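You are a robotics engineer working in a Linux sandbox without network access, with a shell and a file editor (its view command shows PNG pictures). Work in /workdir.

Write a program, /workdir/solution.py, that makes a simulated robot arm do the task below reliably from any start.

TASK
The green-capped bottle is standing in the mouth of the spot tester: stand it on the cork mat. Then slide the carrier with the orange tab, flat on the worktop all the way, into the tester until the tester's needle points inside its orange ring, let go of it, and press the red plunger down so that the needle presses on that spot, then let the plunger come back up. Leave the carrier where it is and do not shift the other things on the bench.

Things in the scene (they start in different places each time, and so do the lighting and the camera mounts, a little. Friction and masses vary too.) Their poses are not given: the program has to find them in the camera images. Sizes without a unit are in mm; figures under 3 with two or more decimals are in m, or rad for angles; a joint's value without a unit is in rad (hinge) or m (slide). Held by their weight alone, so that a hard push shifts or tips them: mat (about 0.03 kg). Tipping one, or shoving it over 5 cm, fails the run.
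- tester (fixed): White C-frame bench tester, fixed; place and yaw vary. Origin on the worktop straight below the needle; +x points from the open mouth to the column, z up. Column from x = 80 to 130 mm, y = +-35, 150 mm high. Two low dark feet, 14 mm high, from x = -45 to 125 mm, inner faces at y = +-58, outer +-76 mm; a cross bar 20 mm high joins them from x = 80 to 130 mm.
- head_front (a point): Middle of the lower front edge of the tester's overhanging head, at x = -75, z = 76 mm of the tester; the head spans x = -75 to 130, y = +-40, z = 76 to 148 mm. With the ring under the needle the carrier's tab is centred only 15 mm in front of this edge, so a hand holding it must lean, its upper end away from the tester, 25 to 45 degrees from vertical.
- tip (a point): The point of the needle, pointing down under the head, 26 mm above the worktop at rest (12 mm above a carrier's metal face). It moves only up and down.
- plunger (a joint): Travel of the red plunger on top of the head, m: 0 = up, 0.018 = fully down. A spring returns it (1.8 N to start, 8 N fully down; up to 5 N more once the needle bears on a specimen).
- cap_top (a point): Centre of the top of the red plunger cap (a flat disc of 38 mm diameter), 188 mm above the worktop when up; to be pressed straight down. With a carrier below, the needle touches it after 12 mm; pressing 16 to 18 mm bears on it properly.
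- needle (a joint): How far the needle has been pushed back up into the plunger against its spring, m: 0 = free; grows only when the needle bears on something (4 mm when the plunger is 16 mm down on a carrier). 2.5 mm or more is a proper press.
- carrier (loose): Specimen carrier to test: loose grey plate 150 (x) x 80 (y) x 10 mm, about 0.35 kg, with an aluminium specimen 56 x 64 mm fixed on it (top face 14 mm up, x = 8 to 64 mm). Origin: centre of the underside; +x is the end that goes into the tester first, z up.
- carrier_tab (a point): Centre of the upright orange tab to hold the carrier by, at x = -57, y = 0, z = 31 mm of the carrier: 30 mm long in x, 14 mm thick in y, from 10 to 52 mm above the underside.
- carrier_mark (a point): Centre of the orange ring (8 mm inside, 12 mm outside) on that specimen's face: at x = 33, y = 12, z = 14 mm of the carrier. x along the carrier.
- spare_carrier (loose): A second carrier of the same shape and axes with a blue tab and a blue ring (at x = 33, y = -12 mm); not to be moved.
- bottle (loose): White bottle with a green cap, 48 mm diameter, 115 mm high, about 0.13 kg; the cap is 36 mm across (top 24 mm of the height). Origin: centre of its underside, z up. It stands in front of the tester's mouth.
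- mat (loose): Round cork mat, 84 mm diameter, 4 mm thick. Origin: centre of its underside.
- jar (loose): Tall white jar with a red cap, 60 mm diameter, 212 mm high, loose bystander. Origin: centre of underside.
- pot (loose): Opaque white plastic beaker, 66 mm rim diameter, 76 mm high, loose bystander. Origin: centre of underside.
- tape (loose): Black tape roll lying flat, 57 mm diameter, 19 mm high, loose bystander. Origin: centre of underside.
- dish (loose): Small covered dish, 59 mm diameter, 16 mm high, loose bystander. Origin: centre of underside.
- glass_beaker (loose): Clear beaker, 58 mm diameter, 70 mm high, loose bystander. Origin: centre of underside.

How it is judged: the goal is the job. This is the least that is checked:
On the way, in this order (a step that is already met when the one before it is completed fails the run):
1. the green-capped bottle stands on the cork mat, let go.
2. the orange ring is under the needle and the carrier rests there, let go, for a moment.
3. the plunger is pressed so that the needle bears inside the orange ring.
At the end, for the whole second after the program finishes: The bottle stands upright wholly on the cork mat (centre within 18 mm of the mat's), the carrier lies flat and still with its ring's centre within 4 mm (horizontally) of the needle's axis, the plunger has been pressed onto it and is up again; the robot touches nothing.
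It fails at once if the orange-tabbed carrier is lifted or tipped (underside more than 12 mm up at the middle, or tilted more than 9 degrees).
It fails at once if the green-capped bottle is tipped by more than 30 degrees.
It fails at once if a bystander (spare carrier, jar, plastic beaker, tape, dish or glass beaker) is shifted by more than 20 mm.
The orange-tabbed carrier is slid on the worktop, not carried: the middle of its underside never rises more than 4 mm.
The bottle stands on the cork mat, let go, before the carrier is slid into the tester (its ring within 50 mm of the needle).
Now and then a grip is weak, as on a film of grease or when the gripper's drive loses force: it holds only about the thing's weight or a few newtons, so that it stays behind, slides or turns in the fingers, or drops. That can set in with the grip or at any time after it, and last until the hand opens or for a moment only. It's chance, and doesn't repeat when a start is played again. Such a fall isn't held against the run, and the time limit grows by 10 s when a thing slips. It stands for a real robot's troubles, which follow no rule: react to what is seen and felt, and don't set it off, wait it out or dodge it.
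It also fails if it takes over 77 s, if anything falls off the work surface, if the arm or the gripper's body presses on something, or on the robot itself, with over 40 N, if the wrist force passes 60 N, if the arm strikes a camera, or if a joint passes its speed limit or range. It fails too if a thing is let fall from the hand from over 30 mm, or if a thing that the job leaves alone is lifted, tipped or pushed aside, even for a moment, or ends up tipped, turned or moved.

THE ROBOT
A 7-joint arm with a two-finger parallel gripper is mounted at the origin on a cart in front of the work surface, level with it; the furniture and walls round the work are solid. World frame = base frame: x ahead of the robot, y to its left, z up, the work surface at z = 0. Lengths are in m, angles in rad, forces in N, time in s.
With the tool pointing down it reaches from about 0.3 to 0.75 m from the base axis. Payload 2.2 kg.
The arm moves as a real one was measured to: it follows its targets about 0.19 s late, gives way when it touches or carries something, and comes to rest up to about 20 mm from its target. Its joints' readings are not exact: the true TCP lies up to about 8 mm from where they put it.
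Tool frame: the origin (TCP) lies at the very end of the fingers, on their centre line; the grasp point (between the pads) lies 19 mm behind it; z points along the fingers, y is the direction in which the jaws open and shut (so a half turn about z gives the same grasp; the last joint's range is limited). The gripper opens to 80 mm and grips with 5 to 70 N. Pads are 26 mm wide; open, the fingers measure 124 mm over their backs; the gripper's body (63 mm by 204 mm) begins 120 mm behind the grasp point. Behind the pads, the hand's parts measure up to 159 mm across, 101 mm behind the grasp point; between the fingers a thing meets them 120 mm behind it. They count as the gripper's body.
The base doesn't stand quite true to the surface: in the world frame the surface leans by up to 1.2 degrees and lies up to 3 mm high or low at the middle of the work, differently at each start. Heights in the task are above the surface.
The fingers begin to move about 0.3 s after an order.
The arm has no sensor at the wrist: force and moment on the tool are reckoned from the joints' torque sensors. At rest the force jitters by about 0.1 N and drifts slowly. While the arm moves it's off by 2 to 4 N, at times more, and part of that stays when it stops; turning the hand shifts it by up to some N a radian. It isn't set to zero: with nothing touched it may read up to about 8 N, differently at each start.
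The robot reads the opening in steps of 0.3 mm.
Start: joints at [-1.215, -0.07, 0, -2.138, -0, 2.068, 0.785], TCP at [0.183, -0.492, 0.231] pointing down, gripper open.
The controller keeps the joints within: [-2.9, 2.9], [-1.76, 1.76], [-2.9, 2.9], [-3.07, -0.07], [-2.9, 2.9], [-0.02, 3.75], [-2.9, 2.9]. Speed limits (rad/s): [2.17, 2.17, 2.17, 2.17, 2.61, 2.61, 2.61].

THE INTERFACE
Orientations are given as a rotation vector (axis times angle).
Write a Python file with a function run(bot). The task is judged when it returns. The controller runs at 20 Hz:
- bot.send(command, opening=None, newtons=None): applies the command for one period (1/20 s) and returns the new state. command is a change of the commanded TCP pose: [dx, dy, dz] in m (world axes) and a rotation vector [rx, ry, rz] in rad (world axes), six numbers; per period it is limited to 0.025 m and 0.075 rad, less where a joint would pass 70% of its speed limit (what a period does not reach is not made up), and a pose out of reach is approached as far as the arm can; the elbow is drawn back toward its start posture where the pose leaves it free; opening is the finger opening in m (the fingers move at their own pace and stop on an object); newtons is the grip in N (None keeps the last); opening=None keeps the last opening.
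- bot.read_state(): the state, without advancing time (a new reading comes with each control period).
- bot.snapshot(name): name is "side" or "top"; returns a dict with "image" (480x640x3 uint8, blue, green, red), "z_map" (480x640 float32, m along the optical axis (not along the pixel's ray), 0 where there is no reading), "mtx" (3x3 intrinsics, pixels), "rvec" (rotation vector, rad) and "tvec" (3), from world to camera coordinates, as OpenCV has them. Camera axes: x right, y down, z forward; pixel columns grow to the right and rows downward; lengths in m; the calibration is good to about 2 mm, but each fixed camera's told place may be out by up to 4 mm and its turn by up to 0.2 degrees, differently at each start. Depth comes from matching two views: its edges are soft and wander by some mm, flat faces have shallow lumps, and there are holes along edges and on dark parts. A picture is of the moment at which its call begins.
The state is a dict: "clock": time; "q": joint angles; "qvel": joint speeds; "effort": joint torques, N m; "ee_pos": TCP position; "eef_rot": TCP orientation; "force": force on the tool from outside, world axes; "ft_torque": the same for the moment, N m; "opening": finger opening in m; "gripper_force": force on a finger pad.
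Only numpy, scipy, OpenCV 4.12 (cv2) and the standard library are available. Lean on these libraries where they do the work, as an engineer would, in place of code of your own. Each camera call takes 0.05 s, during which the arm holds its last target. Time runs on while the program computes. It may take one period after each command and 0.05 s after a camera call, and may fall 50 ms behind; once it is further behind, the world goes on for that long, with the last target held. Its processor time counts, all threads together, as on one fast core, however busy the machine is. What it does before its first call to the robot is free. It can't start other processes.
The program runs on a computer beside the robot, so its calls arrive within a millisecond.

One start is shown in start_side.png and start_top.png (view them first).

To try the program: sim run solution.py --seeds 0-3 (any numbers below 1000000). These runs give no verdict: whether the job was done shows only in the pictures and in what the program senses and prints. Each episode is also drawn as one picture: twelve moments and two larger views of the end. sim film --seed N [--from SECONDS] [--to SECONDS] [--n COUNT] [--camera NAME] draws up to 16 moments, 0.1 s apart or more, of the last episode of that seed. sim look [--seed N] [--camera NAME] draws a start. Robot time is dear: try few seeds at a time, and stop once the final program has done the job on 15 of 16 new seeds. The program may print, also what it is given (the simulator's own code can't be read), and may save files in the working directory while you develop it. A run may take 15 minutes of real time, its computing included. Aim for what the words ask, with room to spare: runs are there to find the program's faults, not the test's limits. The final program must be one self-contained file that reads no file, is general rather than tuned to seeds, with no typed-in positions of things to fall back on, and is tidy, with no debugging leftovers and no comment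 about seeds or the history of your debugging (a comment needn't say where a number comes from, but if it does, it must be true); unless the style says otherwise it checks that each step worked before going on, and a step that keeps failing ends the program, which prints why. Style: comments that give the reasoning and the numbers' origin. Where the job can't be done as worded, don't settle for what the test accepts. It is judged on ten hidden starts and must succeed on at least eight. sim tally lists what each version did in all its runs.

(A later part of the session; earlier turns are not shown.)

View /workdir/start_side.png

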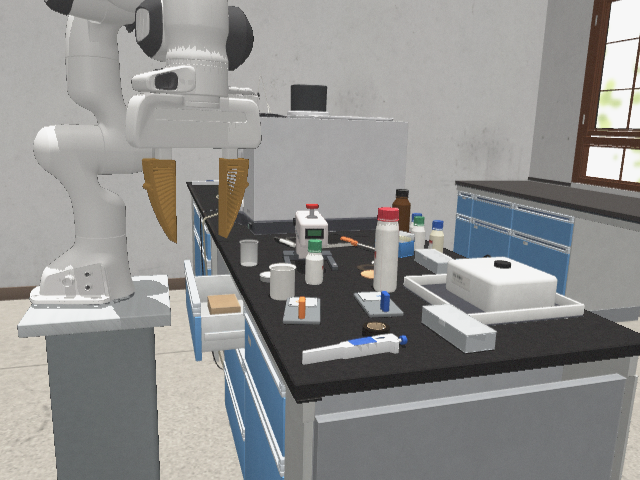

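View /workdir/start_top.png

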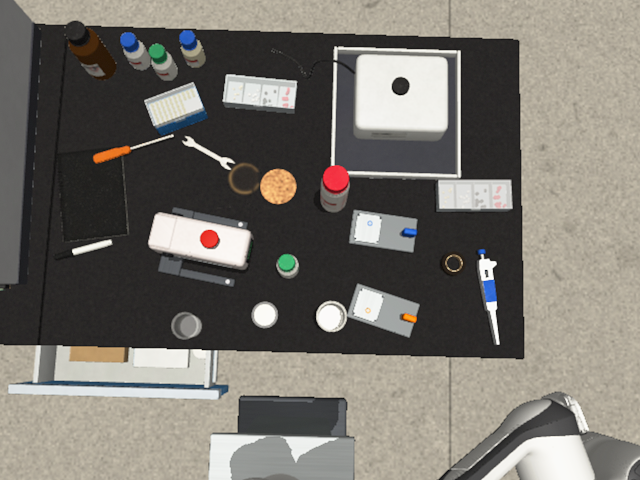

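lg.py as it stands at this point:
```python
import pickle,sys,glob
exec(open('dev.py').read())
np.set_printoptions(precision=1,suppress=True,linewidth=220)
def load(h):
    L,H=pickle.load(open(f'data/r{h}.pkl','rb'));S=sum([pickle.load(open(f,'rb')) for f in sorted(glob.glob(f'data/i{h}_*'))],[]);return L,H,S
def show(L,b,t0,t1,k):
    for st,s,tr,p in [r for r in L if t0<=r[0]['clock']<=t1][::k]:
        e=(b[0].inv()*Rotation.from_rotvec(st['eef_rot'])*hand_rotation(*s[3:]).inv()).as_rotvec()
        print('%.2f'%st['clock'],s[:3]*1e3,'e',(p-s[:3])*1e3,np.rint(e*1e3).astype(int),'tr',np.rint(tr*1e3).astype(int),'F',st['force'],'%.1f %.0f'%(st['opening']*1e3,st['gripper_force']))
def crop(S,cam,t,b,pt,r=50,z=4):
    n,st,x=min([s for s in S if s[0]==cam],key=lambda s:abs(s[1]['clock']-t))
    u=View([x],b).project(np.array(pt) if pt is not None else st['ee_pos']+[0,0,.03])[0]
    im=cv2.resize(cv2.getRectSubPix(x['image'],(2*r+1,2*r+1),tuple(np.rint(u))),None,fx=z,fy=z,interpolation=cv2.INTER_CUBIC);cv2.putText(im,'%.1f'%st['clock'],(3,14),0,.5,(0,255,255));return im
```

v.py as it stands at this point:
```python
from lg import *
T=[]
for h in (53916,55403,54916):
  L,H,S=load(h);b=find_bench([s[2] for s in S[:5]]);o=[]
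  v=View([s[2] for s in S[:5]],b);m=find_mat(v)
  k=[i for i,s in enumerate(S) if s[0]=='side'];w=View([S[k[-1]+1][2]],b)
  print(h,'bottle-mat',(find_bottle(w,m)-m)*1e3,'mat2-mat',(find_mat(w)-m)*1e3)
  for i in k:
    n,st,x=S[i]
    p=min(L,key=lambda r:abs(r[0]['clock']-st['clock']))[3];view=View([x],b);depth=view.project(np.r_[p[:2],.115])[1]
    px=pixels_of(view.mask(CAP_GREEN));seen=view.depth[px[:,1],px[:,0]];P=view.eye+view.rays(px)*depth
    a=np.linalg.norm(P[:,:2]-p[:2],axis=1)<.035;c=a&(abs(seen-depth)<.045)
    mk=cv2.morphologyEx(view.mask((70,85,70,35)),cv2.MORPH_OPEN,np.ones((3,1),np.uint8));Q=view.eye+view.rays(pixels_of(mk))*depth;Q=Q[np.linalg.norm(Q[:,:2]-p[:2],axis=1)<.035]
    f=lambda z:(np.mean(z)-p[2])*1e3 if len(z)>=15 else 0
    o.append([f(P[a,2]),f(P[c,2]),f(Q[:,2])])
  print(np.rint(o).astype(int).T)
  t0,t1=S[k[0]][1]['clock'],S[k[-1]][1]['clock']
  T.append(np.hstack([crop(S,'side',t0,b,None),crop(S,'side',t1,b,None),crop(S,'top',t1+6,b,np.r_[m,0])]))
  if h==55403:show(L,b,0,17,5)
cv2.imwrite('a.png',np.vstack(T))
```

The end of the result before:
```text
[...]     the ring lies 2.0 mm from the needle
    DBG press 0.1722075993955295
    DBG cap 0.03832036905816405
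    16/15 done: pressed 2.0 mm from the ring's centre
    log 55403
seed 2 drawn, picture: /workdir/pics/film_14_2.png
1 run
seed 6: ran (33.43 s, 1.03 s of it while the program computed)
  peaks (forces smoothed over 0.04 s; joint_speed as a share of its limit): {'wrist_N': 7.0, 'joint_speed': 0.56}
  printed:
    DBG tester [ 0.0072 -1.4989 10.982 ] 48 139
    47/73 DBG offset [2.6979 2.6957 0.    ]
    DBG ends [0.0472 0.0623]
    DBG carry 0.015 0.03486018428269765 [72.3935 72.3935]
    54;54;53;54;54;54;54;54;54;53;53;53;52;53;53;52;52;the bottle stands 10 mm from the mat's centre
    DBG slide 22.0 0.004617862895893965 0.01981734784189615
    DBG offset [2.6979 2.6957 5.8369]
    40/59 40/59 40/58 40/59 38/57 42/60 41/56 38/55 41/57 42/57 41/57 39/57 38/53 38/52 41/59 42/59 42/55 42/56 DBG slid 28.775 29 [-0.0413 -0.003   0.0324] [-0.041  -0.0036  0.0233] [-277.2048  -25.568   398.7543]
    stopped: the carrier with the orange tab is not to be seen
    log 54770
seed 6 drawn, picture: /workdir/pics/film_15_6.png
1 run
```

```bash
cd /workdir; cat > v.py <<'E'
from lg import *
L,H,S=load(55403);b=find_bench([s[2] for s in S[:5]])
show(L,b,19.5,24,6);print();show(L,b,28.5,33.6,3);print();show(L,b,37,46.5,4)
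for t,m in H[-10:]:print(t,m*1e3)
T=[crop(S,'top',t,b,[.53,.07,0]) for t in (30,35,48)]
L,H,S=load(54770);b=find_bench([s[2] for s in S[:5]])
print();show(L,b,24,30,5)
a=cv2.resize(S[-1][2]['image'][100:370,130:534],None,fx=3,fy=3,interpolation=cv2.INTER_CUBIC)
cv2.imwrite('a.png',np.vstack([np.hstack(T),a]))
E
python3 v.py
```

View /workdir/a.png

```text
19.51 [ 607.1 -286.5   65. ] e [-1.  -1.3 -0.7] [ 1  3 -5] tr [  7  -1   7  13 -37  -4] F [-0.6 -1.8 -5.9] 42.0 0
19.81 [ 608.8 -281.1   54.4] e [ 2.2 -4.3 13.3] [  8 -12  -4] tr [  4   1   5   3 -30   6] F [-1.  -2.4 -5. ] 42.0 0
20.11 [ 611.9 -271.8   36. ] e [-2.1 -5.4 17.6] [-2 -3  6] tr [  1  -1  -1  -2 -18   3] F [-2.5 -2.5 -5.5] 42.0 0
20.41 [ 612.9 -268.8   30.1] e [-2.  -1.   1.3] [1 0 4] tr [  4  -3  -2   0 -17  -6] F [-1.4 -2.7 -6.3] 42.0 0
20.71 [ 612.9 -268.8   30.1] e [-0.3 -0.4 -2. ] [ 0 -3  3] tr [  5  -3   1  -2 -12 -14] F [-0.8 -2.5 -5.7] 42.0 0
21.01 [ 612.9 -268.8   26.1] e [0.1 0.4 2.6] [ 0  2 -1] tr [  5  -3   4  -2 -10 -15] F [-1.  -1.9 -5.8] 42.0 0
21.31 [ 612.9 -268.8   20.1] e [ 0.5 -0.7  9.1] [-2 -1  0] tr [  4  -4   2   0 -11 -14] F [-1.1 -1.2 -5.8] 42.0 0
21.61 [ 612.9 -268.8   14.1] e [-0.5 -0.5  5.7] [ 1  2 -1] tr [  5  -1  -3   1 -10 -12] F [-1.1 -2.9 -4.8] 42.0 0
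21.91 [ 612.9 -268.8   20.1] e [-0.1  0.6 -3.8] [ 2 -1  0] tr [  5  -3  -2  -1 -13 -11] F [-1.6 -3.2 -3. ] 42.0 1
22.21 [ 612.9 -268.8   20.1] e [-0.1  0.4 -3.1] [0 0 2] tr [  5  -4   2  -6 -11 -14] F [-0.9 -2.7 -4. ] 42.0 0
22.51 [ 612.9 -268.8   20.1] e [ 1.1 -0.6 -1.5] [-2 -1 -1] tr [  4  -4   5  -3 -11 -15] F [-1.2 -3.9 -5.3] 42.0 0
22.81 [ 612.9 -268.8   20.1] e [ 1.1 -1.7  0.2] [-2 -3 -1] tr [  2  -1   6   1  -6 -11] F [-1.3 -4.  -5.3] 42.0 0
23.11 [ 612.9 -268.8   20.1] e [ 1.5 -0.3  0.4] [-2 -1  1] tr [ 2  0  2  3 -6 -3] F [-1.6 -3.8 -4.4] 42.0 0
23.41 [ 612.9 -268.8   20.1] e [1.5 0.3 0.6] [-3 -1  6] tr [ 2  0  2  3 -7 -2] F [-1.9 -3.3 -4.2] 31.3 0
23.71 [ 612.9 -268.8   20.1] e [1.4 0.2 0.9] [-3 -2  7] tr [ 2  0  1  3 -7 -2] F [-1.6 -3.3 -5.3] 11.9 40

28.56 [564.7 -19.2  21. ] e [  0.1 -15.4  -1.1] [ 1 -1 26] tr [  2  12  -1   9  -9 -23] F [ 1.4 -4.5 -1.6] 11.9 40
28.71 [564.1  -7.9  21. ] e [  2.6 -12.9  -1.2] [ 1 -1 34] tr [  1  11  -1   8  -8 -28] F [ 1.4 -5.8 -1.7] 11.9 40
28.91 [563.    3.5  21. ] e [  2.9 -13.2  -1.2] [ 1 -1 30] tr [ -1  10   0   8  -7 -30] F [ 0.1 -3.2 -1.5] 11.9 40
29.11 [561.4  14.8  21. ] e [  2.7 -13.2  -1.2] [ 1 -1 28] tr [ -2  11   0   6  -6 -30] F [ 0.8 -5.4 -3. ] 11.9 40
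29.31 [559.3  26.2  21. ] e [  3.3 -14.6  -1.2] [ 1 -1 26] tr [ -3  11   0   5  -5 -31] F [-1.  -3.8 -3.3] 11.9 40
29.46 [557.   37.3  21. ] e [  3.5 -12.4  -1.2] [ 0  0 37] tr [ -3   9  -1   4  -5 -30] F [-0.9 -4.1 -0.8] 11.9 40
29.61 [554.5  47.9  21. ] e [  4.1 -14.5  -1.2] [ 1  0 45] tr [ -4   8   0   4  -4 -26] F [-0.2 -3.5 -2.4] 11.9 40
29.76 [551.6  57.7  21. ] e [  4.7 -15.8  -1.2] [ 1  0 57] tr [ -4   8   0   3  -4 -25] F [-1.7 -4.6 -2.4] 11.9 40
29.91 [548.4  65.5  21. ] e [  5.8 -13.1  -1.2] [ 2 -1 67] tr [ -5   9   0   1  -4 -26] F [-1.3 -4.2 -3.4] 11.9 40
30.06 [545.2  69.9  21. ] e [ 6.2 -6.2 -1.1] [ 1 -1 72] tr [ -6   8   0  -1  -3 -27] F [-0.1 -3.9 -1.7] 11.9 40
30.21 [542.6  71.2  21. ] e [ 4.9  0.1 -1.1] [ 0  0 66] tr [ -7   6  -1  -2  -2 -29] F [ 0.5 -1.6 -3. ] 11.9 40
30.36 [541.   70.3  21. ] e [ 2.3  3.5 -1.1] [ 1  1 50] tr [ -7   4  -1  -2  -2 -32] F [ 1.1 -1.  -2.1] 11.9 40
30.51 [540.2  68.8  21. ] e [-0.3  5.  -1. ] [ 2  2 35] tr [ -6   2  -1  -4  -3 -35] F [-0.4 -1.  -3.8] 12.2 40
30.66 [539.8  67.2  21. ] e [-2.   5.4 -0.9] [ 2  3 23] tr [ -4   0  -2  -6  -6 -37] F [-1.2 -0.8 -2.9] 12.2 40
30.81 [539.7  66.   21. ] e [-2.6  5.4 -0.9] [ 2  2 16] tr [ -3  -2  -2  -8 -10 -38] F [-0.6  0.  -2.7] 12.2 40
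30.96 [539.5  65.   21. ] e [-2.3  4.9 -0.9] [ 1  1 12] tr [ -1  -4  -2 -10 -12 -39] F [-1.6 -0.6 -2.2] 12.2 40
31.11 [539.4  64.1  21. ] e [-1.5  3.  -0.9] [1 1 9] tr [  1  -6  -2 -11 -13 -39] F [-1.2 -0.6 -2.2] 12.2 40
31.26 [539.3  63.4  21. ] e [-0.5  0.7 -0.9] [0 0 6] tr [  2  -6  -2 -11 -14 -38] F [-1.7 -0.1 -2.8] 12.2 40
31.41 [539.2  63.   21. ] e [ 0.1 -0.2 -0.9] [0 0 5] tr [  2  -5  -2 -12 -14 -37] F [-1.6 -0.2 -2. ] 12.2 40
31.56 [539.2  62.9  21. ] e [ 0.1 -0.2 -0.9] [-1  0  2] tr [  2  -4  -2 -12 -14 -37] F [-1.5 -0.4 -2.8] 11.9 40
31.71 [539.2  62.9  21. ] e [ 0.1 -0.3 -0.9] [-2  0 -1] tr [  2  -4  -2 -10 -14 -37] F [-1.4 -0.4 -2.3] 11.9 40
31.86 [539.3  62.7  20.1] e [ 0. -0.  0.] [-2  0 -1] tr [  1   0   0   0  -8 -12] F [-1.8 -0.3 -1.8] 11.9 40
32.01 [539.3  62.7  20.1] e [0. 0. 0.] [-3  0  0] tr [ 0  2  1  3 -7 -4] F [-2.6 -1.5 -1.9] 11.9 40
32.16 [539.3  62.7  20.1] e [-0.   0.1  0. ] [-4  0  1] tr [ 0  2  1  3 -7 -3] F [-2.5 -1.6 -2. ] 11.9 40
32.31 [539.3  62.7  20.1] e [-0.  0. -0.] [-5 -1  1] tr [ 0  2  1  3 -7 -3] F [-0.3 -1.2 -5.2] 14.3 0
32.46 [539.3  62.7  20.1] e [-0.2 -0.2 -0.3] [-6  0  1] tr [ 0  2  1  3 -7 -3] F [-1.3 -1.4 -5.5] 27.7 0
32.61 [539.3  62.7  20.1] e [-0.3 -0.4 -0.5] [-7  0  2] tr [ 0  2  1  3 -7 -3] F [-1.5 -1.8 -5.3] 40.5 0
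32.76 [539.3  62.7  20.1] e [-0.5 -0.6 -0.8] [-8  1  2] tr [ 0  2  1  3 -7 -3] F [-1.6 -1.6 -5.1] 42.0 0
32.91 [539.   61.1  23. ] e [-0.2  0.8 -3.9] [-9  1  2] tr [ 1  2  1  7 -7 -5] F [-1.4 -1.5 -5. ] 42.0 0
33.06 [537.8  55.5  33.8] e [  1.    5.8 -14.8] [-8  2  0] tr [ 1  3  2 13 -8 -6] F [-1.2 -1.5 -4.4] 42.0 0
33.21 [536.4  49.4  45.6] e [  1.5   9.6 -23.9] [-2  4 -2] tr [  2   3   5  19 -12  -6] F [-1.7 -2.7 -6.3] 42.0 0
33.36 [535.5  44.8  54.4] e [  3.5   9.9 -21.1] [ 7 -3 -4] tr [  1   2   9  18 -14  -3] F [-1.6 -1.7 -5.8] 42.0 0
33.51 [535.3  44.3  61.7] e [  5.9   4.5 -10.7] [  8 -14   1] tr [-1  0 10 12 -8  1] F [-0.7 -1.6 -5. ] 42.0 0

37.03 [534.7  41.5  65.4] e [-5.2  0.  -4.1] [-1  9  0] tr [  9   4   5  13 -34  -4] F [-1.1 -2.3 -4.8] 42.0 0
37.23 [534.9  42.2  64.2] e [ 2.3 -0.6  2.1] [ 0 -3 -1] tr [  9   4   6  13 -37  -3] F [-0.2 -1.  -5.2] 42.0 0
37.43 [535.7  45.8  57.2] e [ 2.2 -4.2  9.7] [ 1 -4  0] tr [  7   4   4  12 -32  -2] F [-0.6 -0.7 -5.2] 42.0 0
37.63 [537.1  52.6  44.2] e [-0.8 -7.7 20.3] [ 4 -3  0] tr [  5   4   0   8 -28  -1] F [-0.1 -3.1 -2.8] 42.0 0
37.83 [538.3  57.9  34. ] e [-3.  -5.5 16.6] [-2  1  1] tr [  6   4  -4   6 -25  -1] F [ 0.1 -3.  -3.7] 42.0 0
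38.03 [538.7  59.9  30.1] e [-5.5 -1.   2.3] [-5  7  2] tr [  9   2  -4  10 -30  -3] F [-1.1 -1.8 -5.7] 42.0 0
38.23 [538.7  59.9  30.1] e [-2.9 -0.1 -3.5] [-1  1  0] tr [ 12   2  -1  15 -36  -5] F [-0.8 -2.6 -6.2] 42.0 0
38.43 [538.7  59.9  30.1] e [ 2.8 -0.5 -0.3] [-1 -7 -1] tr [ 11   2   1  16 -33  -4] F [-1.7 -2.8 -4.9] 42.0 0
38.63 [538.7  59.9  30.1] e [ 3.3 -0.5 -0. ] [-1 -7 -1] tr [  9   3   1  18 -26  -2] F [-1.8 -2.4 -5.2] 42.0 0
38.83 [538.7  59.9  30.1] e [ 3.3 -0.5 -0. ] [-1 -7 -1] tr [  6   4   1  19 -19   0] F [-1.7 -2.2 -5.1] 42.0 0
39.03 [538.7  59.9  30.1] e [ 3.3 -0.5 -0. ] [-1 -6 -1] tr [  3   4   1  20 -12   2] F [-1.6 -2.2 -5. ] 42.0 0
39.23 [538.7  59.9  30.1] e [ 2.3  0.3 -0.2] [ 2 -3  0] tr [ 1  4  1 20 -5  3] F [-1.5 -2.5 -5.2] 42.0 0
39.43 [538.7  59.9  26.1] e [1.  0.9 3.3] [ 3 -1  1] tr [-1  3  1 17 -2  2] F [-1.5 -3.5 -5.4] 42.0 0
39.63 [538.7  59.9  22.1] e [-0.8  1.1  6.2] [3 3 1] tr [-1  2  1 13 -3  1] F [-1.2 -3.5 -5.9] 42.0 0
39.83 [538.7  59.9  18.1] e [-2.9  1.4  7.6] [ 5 10  1] tr [ 1  0 -2  8 -8  0] F [-1.6 -1.5 -5.8] 42.0 0
40.03 [538.7  59.9  14.1] e [-4.6 -0.   5.2] [-3 12 -1] tr [  4  -1  -4   4 -18   1] F [-2.3 -2.9 -5.3] 42.0 0
40.23 [538.7  59.9  20.1] e [-4.  -0.6 -4. ] [-5  6  5] tr [  8   1  -3  10 -27  -2] F [-3.1 -4.3 -1.5] 42.0 2
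40.43 [538.7  59.9  20.1] e [-2.1 -0.4 -2.7] [-1  2  1] tr [ 10   1  -3  15 -33  -7] F [-0.6 -2.9 -5.5] 42.0 0
40.63 [538.7  59.9  20.1] e [ 0.   0.  -1.4] [ 0 -2 -1] tr [ 11   1  -1  16 -33  -6] F [-2.3 -1.9 -5.9] 42.0 0
40.83 [538.7  59.9  20.1] e [ 1.   0.1 -0.8] [ 0 -3 -1] tr [  2   2   1   6 -11  -3] F [-2.3 -2.  -6.3] 42.0 0
41.03 [538.7  59.9  20.1] e [ 1.   0.1 -0.8] [ 0 -3 -1] tr [  1   2   1   5 -10  -3] F [-2.  -1.9 -6.2] 35.8 0
41.23 [538.7  59.9  20.1] e [ 1.   0.1 -0.8] [ 0 -3 -1] tr [ 1  2  1  5 -9 -3] F [-2.  -1.9 -6.1] 16.4 0
41.43 [538.5  60.7  19.2] e [ 1.1 -0.5  0. ] [ 0 -3 -1] tr [ 1  2  0  5 -9 -2] F [-2.6 -2.4 -5.5] 12.2 40
41.63 [535.4  64.7  19.2] e [ 4.2 -4.5 -0. ] [ 0 -3  2] tr [ 0  1 -1  5 -5 -1] F [-2.2 -3.5 -4.1] 12.2 40
41.83 [531.2  71.   19.2] e [  7.9 -10.   -0.1] [ 1 -2  6] tr [-2  3 -2  4 -2 -3] F [-0.9 -5.3 -3.3] 11.9 40
42.03 [530.7  72.5  19.2] e [ 5.5 -6.4 -0.1] [-2  0  6] tr [ -6   7  -2   5   1 -10] F [-0.3 -3.2 -2.2] 12.2 40
42.23 [533.1  69.6  19.2] e [-2.1  3.5 -0.1] [0 2 2] tr [ -8   8  -2   7   0 -16] F [ 0.3 -3.3 -2.4] 12.2 40
42.43 [535.1  67.3  19.2] e [-5.4  6.6 -0.1] [0 2 3] tr [ -6   5  -1   7  -3 -19] F [ 0.1 -2.7 -1.4] 12.2 40
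42.63 [536.6  65.7  19.2] e [-6.8  7.6 -0.1] [0 2 4] tr [ -2   1   0   7  -6 -22] F [-0.9 -0.9 -1. ] 12.2 40
42.83 [537.9  64.4  19.2] e [-7.4  6.1 -0. ] [-2  1 -1] tr [  2  -3   0   8  -8 -24] F [-2.4 -1.3 -4.9] 12.2 40
43.03 [538.6  63.6  19.2] e [-5.8  0.   0. ] [ -4  -1 -11] tr [  6  -4  -1  13  -9 -17] F [-3.6 -2.3 -4.6] 12.2 40
43.23 [538.7  63.5  19.2] e [-1.6 -1.7 -0. ] [ -1  -3 -10] tr [ 8 -2 -2 17 -6 -6] F [-3.4 -3.4 -4.6] 12.2 40
43.43 [538.7  63.5  19.2] e [ 0.9 -1.1 -0. ] [ 0 -3 -2] tr [ 8  0 -3 18 -1  1] F [-2.8 -3.2 -2.9] 12.2 40
43.63 [538.7  63.5  19.2] e [ 1.4 -0.9 -0. ] [ 0 -3  1] tr [ 7  1 -3 19  3  1] F [-2.  -2.9 -2.6] 11.9 40
43.83 [538.7  63.5  19.2] e [ 1.4 -0.9 -0. ] [ 0 -3  1] tr [ 5  2 -3 19  7 -1] F [-1.7 -3.  -2.8] 11.9 40
44.03 [538.7  63.5  19.2] e [ 1.4 -0.9 -0. ] [ 0 -3  1] tr [ 3  4 -3 19 11 -3] F [-1.  -3.1 -3.1] 11.9 40
44.23 [538.7  63.5  19.2] e [ 1.3 -0.8 -0. ] [ 0 -1 -1] tr [ 2  5 -4 19 14 -3] F [-0.8 -3.1 -3.4] 12.2 40
44.43 [538.7  63.5  19.2] e [ 1.3 -0.7 -0.1] [ 0 -1 -1] tr [ 0  6 -4 19 15 -1] F [-0.6 -3.3 -3.1] 12.2 40
44.63 [538.7  63.5  19.2] e [ 1.2 -0.7 -0.1] [ 0 -1 -1] tr [-1  7 -5 18 16  1] F [-0.3 -3.6 -2.7] 12.2 40
44.83 [539.9  62.8  19.2] e [-0.  0. -0.] [ 0 -1  0] tr [ 1  3  0  8 -5 -3] F [-0.6 -3.8 -2.2] 12.2 40
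45.03 [539.9  62.8  19.2] e [-0.  0. -0.] [ 0 -1  0] tr [ 1  2  0  6 -8 -3] F [-0.7 -3.6 -2.4] 12.2 40
45.23 [539.9  62.8  19.2] e [-0.  0.  0.] [ 0 -1  0] tr [ 1  2  0  6 -8 -3] F [-0.2 -3.2 -4.1] 14.3 0
45.43 [539.9  62.8  19.2] e [-0.1  0.2 -0.1] [ 0 -1  0] tr [ 1  2  0  6 -8 -3] F [-1.1 -2.5 -5. ] 32.8 0
45.63 [539.9  62.8  19.2] e [-0.1  0.2 -0.1] [ 0 -1  0] tr [ 1  2  0  6 -8 -3] F [-1.  -2.7 -4.9] 41.7 0
45.83 [539.6  61.3  22.1] e [ 0.2  1.8 -3. ] [ 0 -1  0] tr [ 1  2  0  6 -7 -4] F [-0.9 -2.7 -5. ] 42.0 0
46.03 [537.9  53.6  36.8] e [  2.    9.2 -17.7] [-1 -1  1] tr [ 1  1  1  6 -7 -4] F [-0.5 -3.  -5.6] 42.0 0
46.23 [536.1  46.   51.6] e [  4.9  11.1 -25.2] [-4 -3  2] tr [ 0 -1  6 11 -3 -7] F [-0.3 -1.8 -6. ] 42.0 0
46.43 [535.8  44.5  56.6] e [ 5.5  1.4 -8.1] [ 5 -5 -3] tr [-4 -2 10 11  1 -8] F [-0.6 -1.9 -4.3] 42.0 0
26.9583 [-48.6  -3.4  15.1]
27.2083 [-48.7  -3.7  18.2]
27.4583 [-48.7  -3.9  19.8]
27.7083 [-48.7  -4.   17. ]
27.9583 [-48.8  -4.3  16.7]
28.2083 [-48.7  -4.5  15.3]
28.4583 [-48.5  -4.8  14.8]
28.7083 [-48.4  -5.   16.9]
28.9583 [-48.   -5.2  18.8]
29.2083 [-47.6  -5.1  17.8]

24.02 [ 626.7 -259.7   18.9] e [-7.1  6.7 -2. ] [  2   5 -19] tr [ 5 -3  0 -1 -5 12] F [0.3 3.4 0.1] 26.2 0
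24.27 [ 626.7 -259.7   18.9] e [-7.5  8.  -1.7] [  0   2 -22] tr [ 5 -3  0 -1 -5 12] F [0.3 2.8 0.8] 11.9 40
24.62 [ 622.6 -245.1   17.2] e [-2.5 -4.4  0.1] [  2  -2 -42] tr [11 -9 -1 -3 -7 34] F [-0.7  2.7 -0.1] 11.9 40
24.93 [ 612.2 -231.3   17.2] e [  9.8 -11.6  -0.1] [ -1  -4 -19] tr [13 -9 -3 -5 -2 60] F [-0.8  0.8  5.7] 11.9 40
25.23 [ 603.6 -218.4   17.2] e [11.4 -9.6 -0.1] [ 4  3 -4] tr [ 8 -6 -2 -9 -1 71] F [-0.8  3.1  5.6] 11.9 40
25.52 [ 599.  -210.3   17.2] e [ 3.5 -3.6 -0.2] [-1  4  4] tr [  5  -7  -1 -12  -5  69] F [0.5 4.2 1.8] 11.9 40
25.88 [ 596.5 -205.7   17.2] e [-1.1 -3.3 -0.3] [-6  2  1] tr [  7  -9  -3  -6 -11  62] F [0.6 3.1 3.2] 11.9 40
26.18 [ 594.9 -202.8   17.2] e [-1.  -3.8 -0.3] [-3  1  1] tr [ 10  -7  -3   2 -14  60] F [-0.3  2.1  2.9] 11.9 40
26.48 [ 593.8 -200.5   17.2] e [-0.7 -3.  -0.3] [-1  1  4] tr [ 12  -4  -3   5 -16  58] F [-1.2  1.5  4.1] 11.9 40
26.77 [ 593.3 -199.3   17.2] e [-0.6 -0.9 -0.3] [1 0 5] tr [ 14  -3  -3   5 -17  52] F [-0.7  2.   4.3] 11.9 40
27.12 [ 593.3 -199.1   17.2] e [-0.6  0.5 -0.2] [ 1 -1  5] tr [ 15  -4  -3   4 -16  44] F [-1.7  1.8  4.2] 11.9 40
27.43 [ 593.4 -199.1   17.2] e [-0.6  0.5 -0.2] [ 1 -1  5] tr [ 16  -5  -2   2 -14  36] F [-1.9  1.6  4.2] 11.9 40
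27.73 [ 593.4 -199.1   17.2] e [-0.6  0.6 -0.2] [2 0 2] tr [ 17  -6  -2   0 -13  29] F [-2.8  2.4  3.5] 11.9 40
28.02 [ 593.4 -199.1   17.2] e [-0.5  0.9 -0.2] [2 1 1] tr [ 18  -8  -3  -3 -13  27] F [-3.   2.8  2.8] 11.9 40
28.38 [ 593.5 -199.1   17.2] e [-0.6  1.  -0.2] [2 1 0] tr [ 19  -9  -3  -7 -14  27] F [-3.3  3.   3. ] 11.9 40
28.68 [ 593.5 -199.1   17.2] e [-0.6  1.  -0.2] [2 1 0] tr [ 20 -11  -4 -10 -15  27] F [-3.4  3.4  3. ] 11.9 40
28.93 [ 593.  -198.2   17. ] e [-0.  0. -0.] [ 2  0 -1] tr [ 8 -5 -1 -2 -7 19] F [-2.2  2.   3.9] 11.9 40
29.18 [ 593.  -198.2   17. ] e [-2.5  2.7 -0. ] [  3  -1 -12] tr [ 6 -4  0 -1 -6 18] F [-0.9  1.6  2. ] 11.9 40
29.43 [ 593.  -198.2   17. ] e [-5.6  5.7 -0.2] [  7   2 -15] tr [ 6 -4  0 -1 -6 18] F [-2.2  3.8  2.3] 22.6 0
29.68 [ 593.  -198.2   17. ] e [-7.8  7.7 -0.8] [ 10   4 -16] tr [ 6 -4  0 -1 -6 18] F [-1.   3.9  1.6] 41.4 0
29.93 [ 593.4 -199.3   20.1] e [-8.5  9.  -3.7] [ 10   4 -16] tr [ 9 -6  0 -6 -9 24] F [-1.1  3.7  2.1] 42.0 0
```

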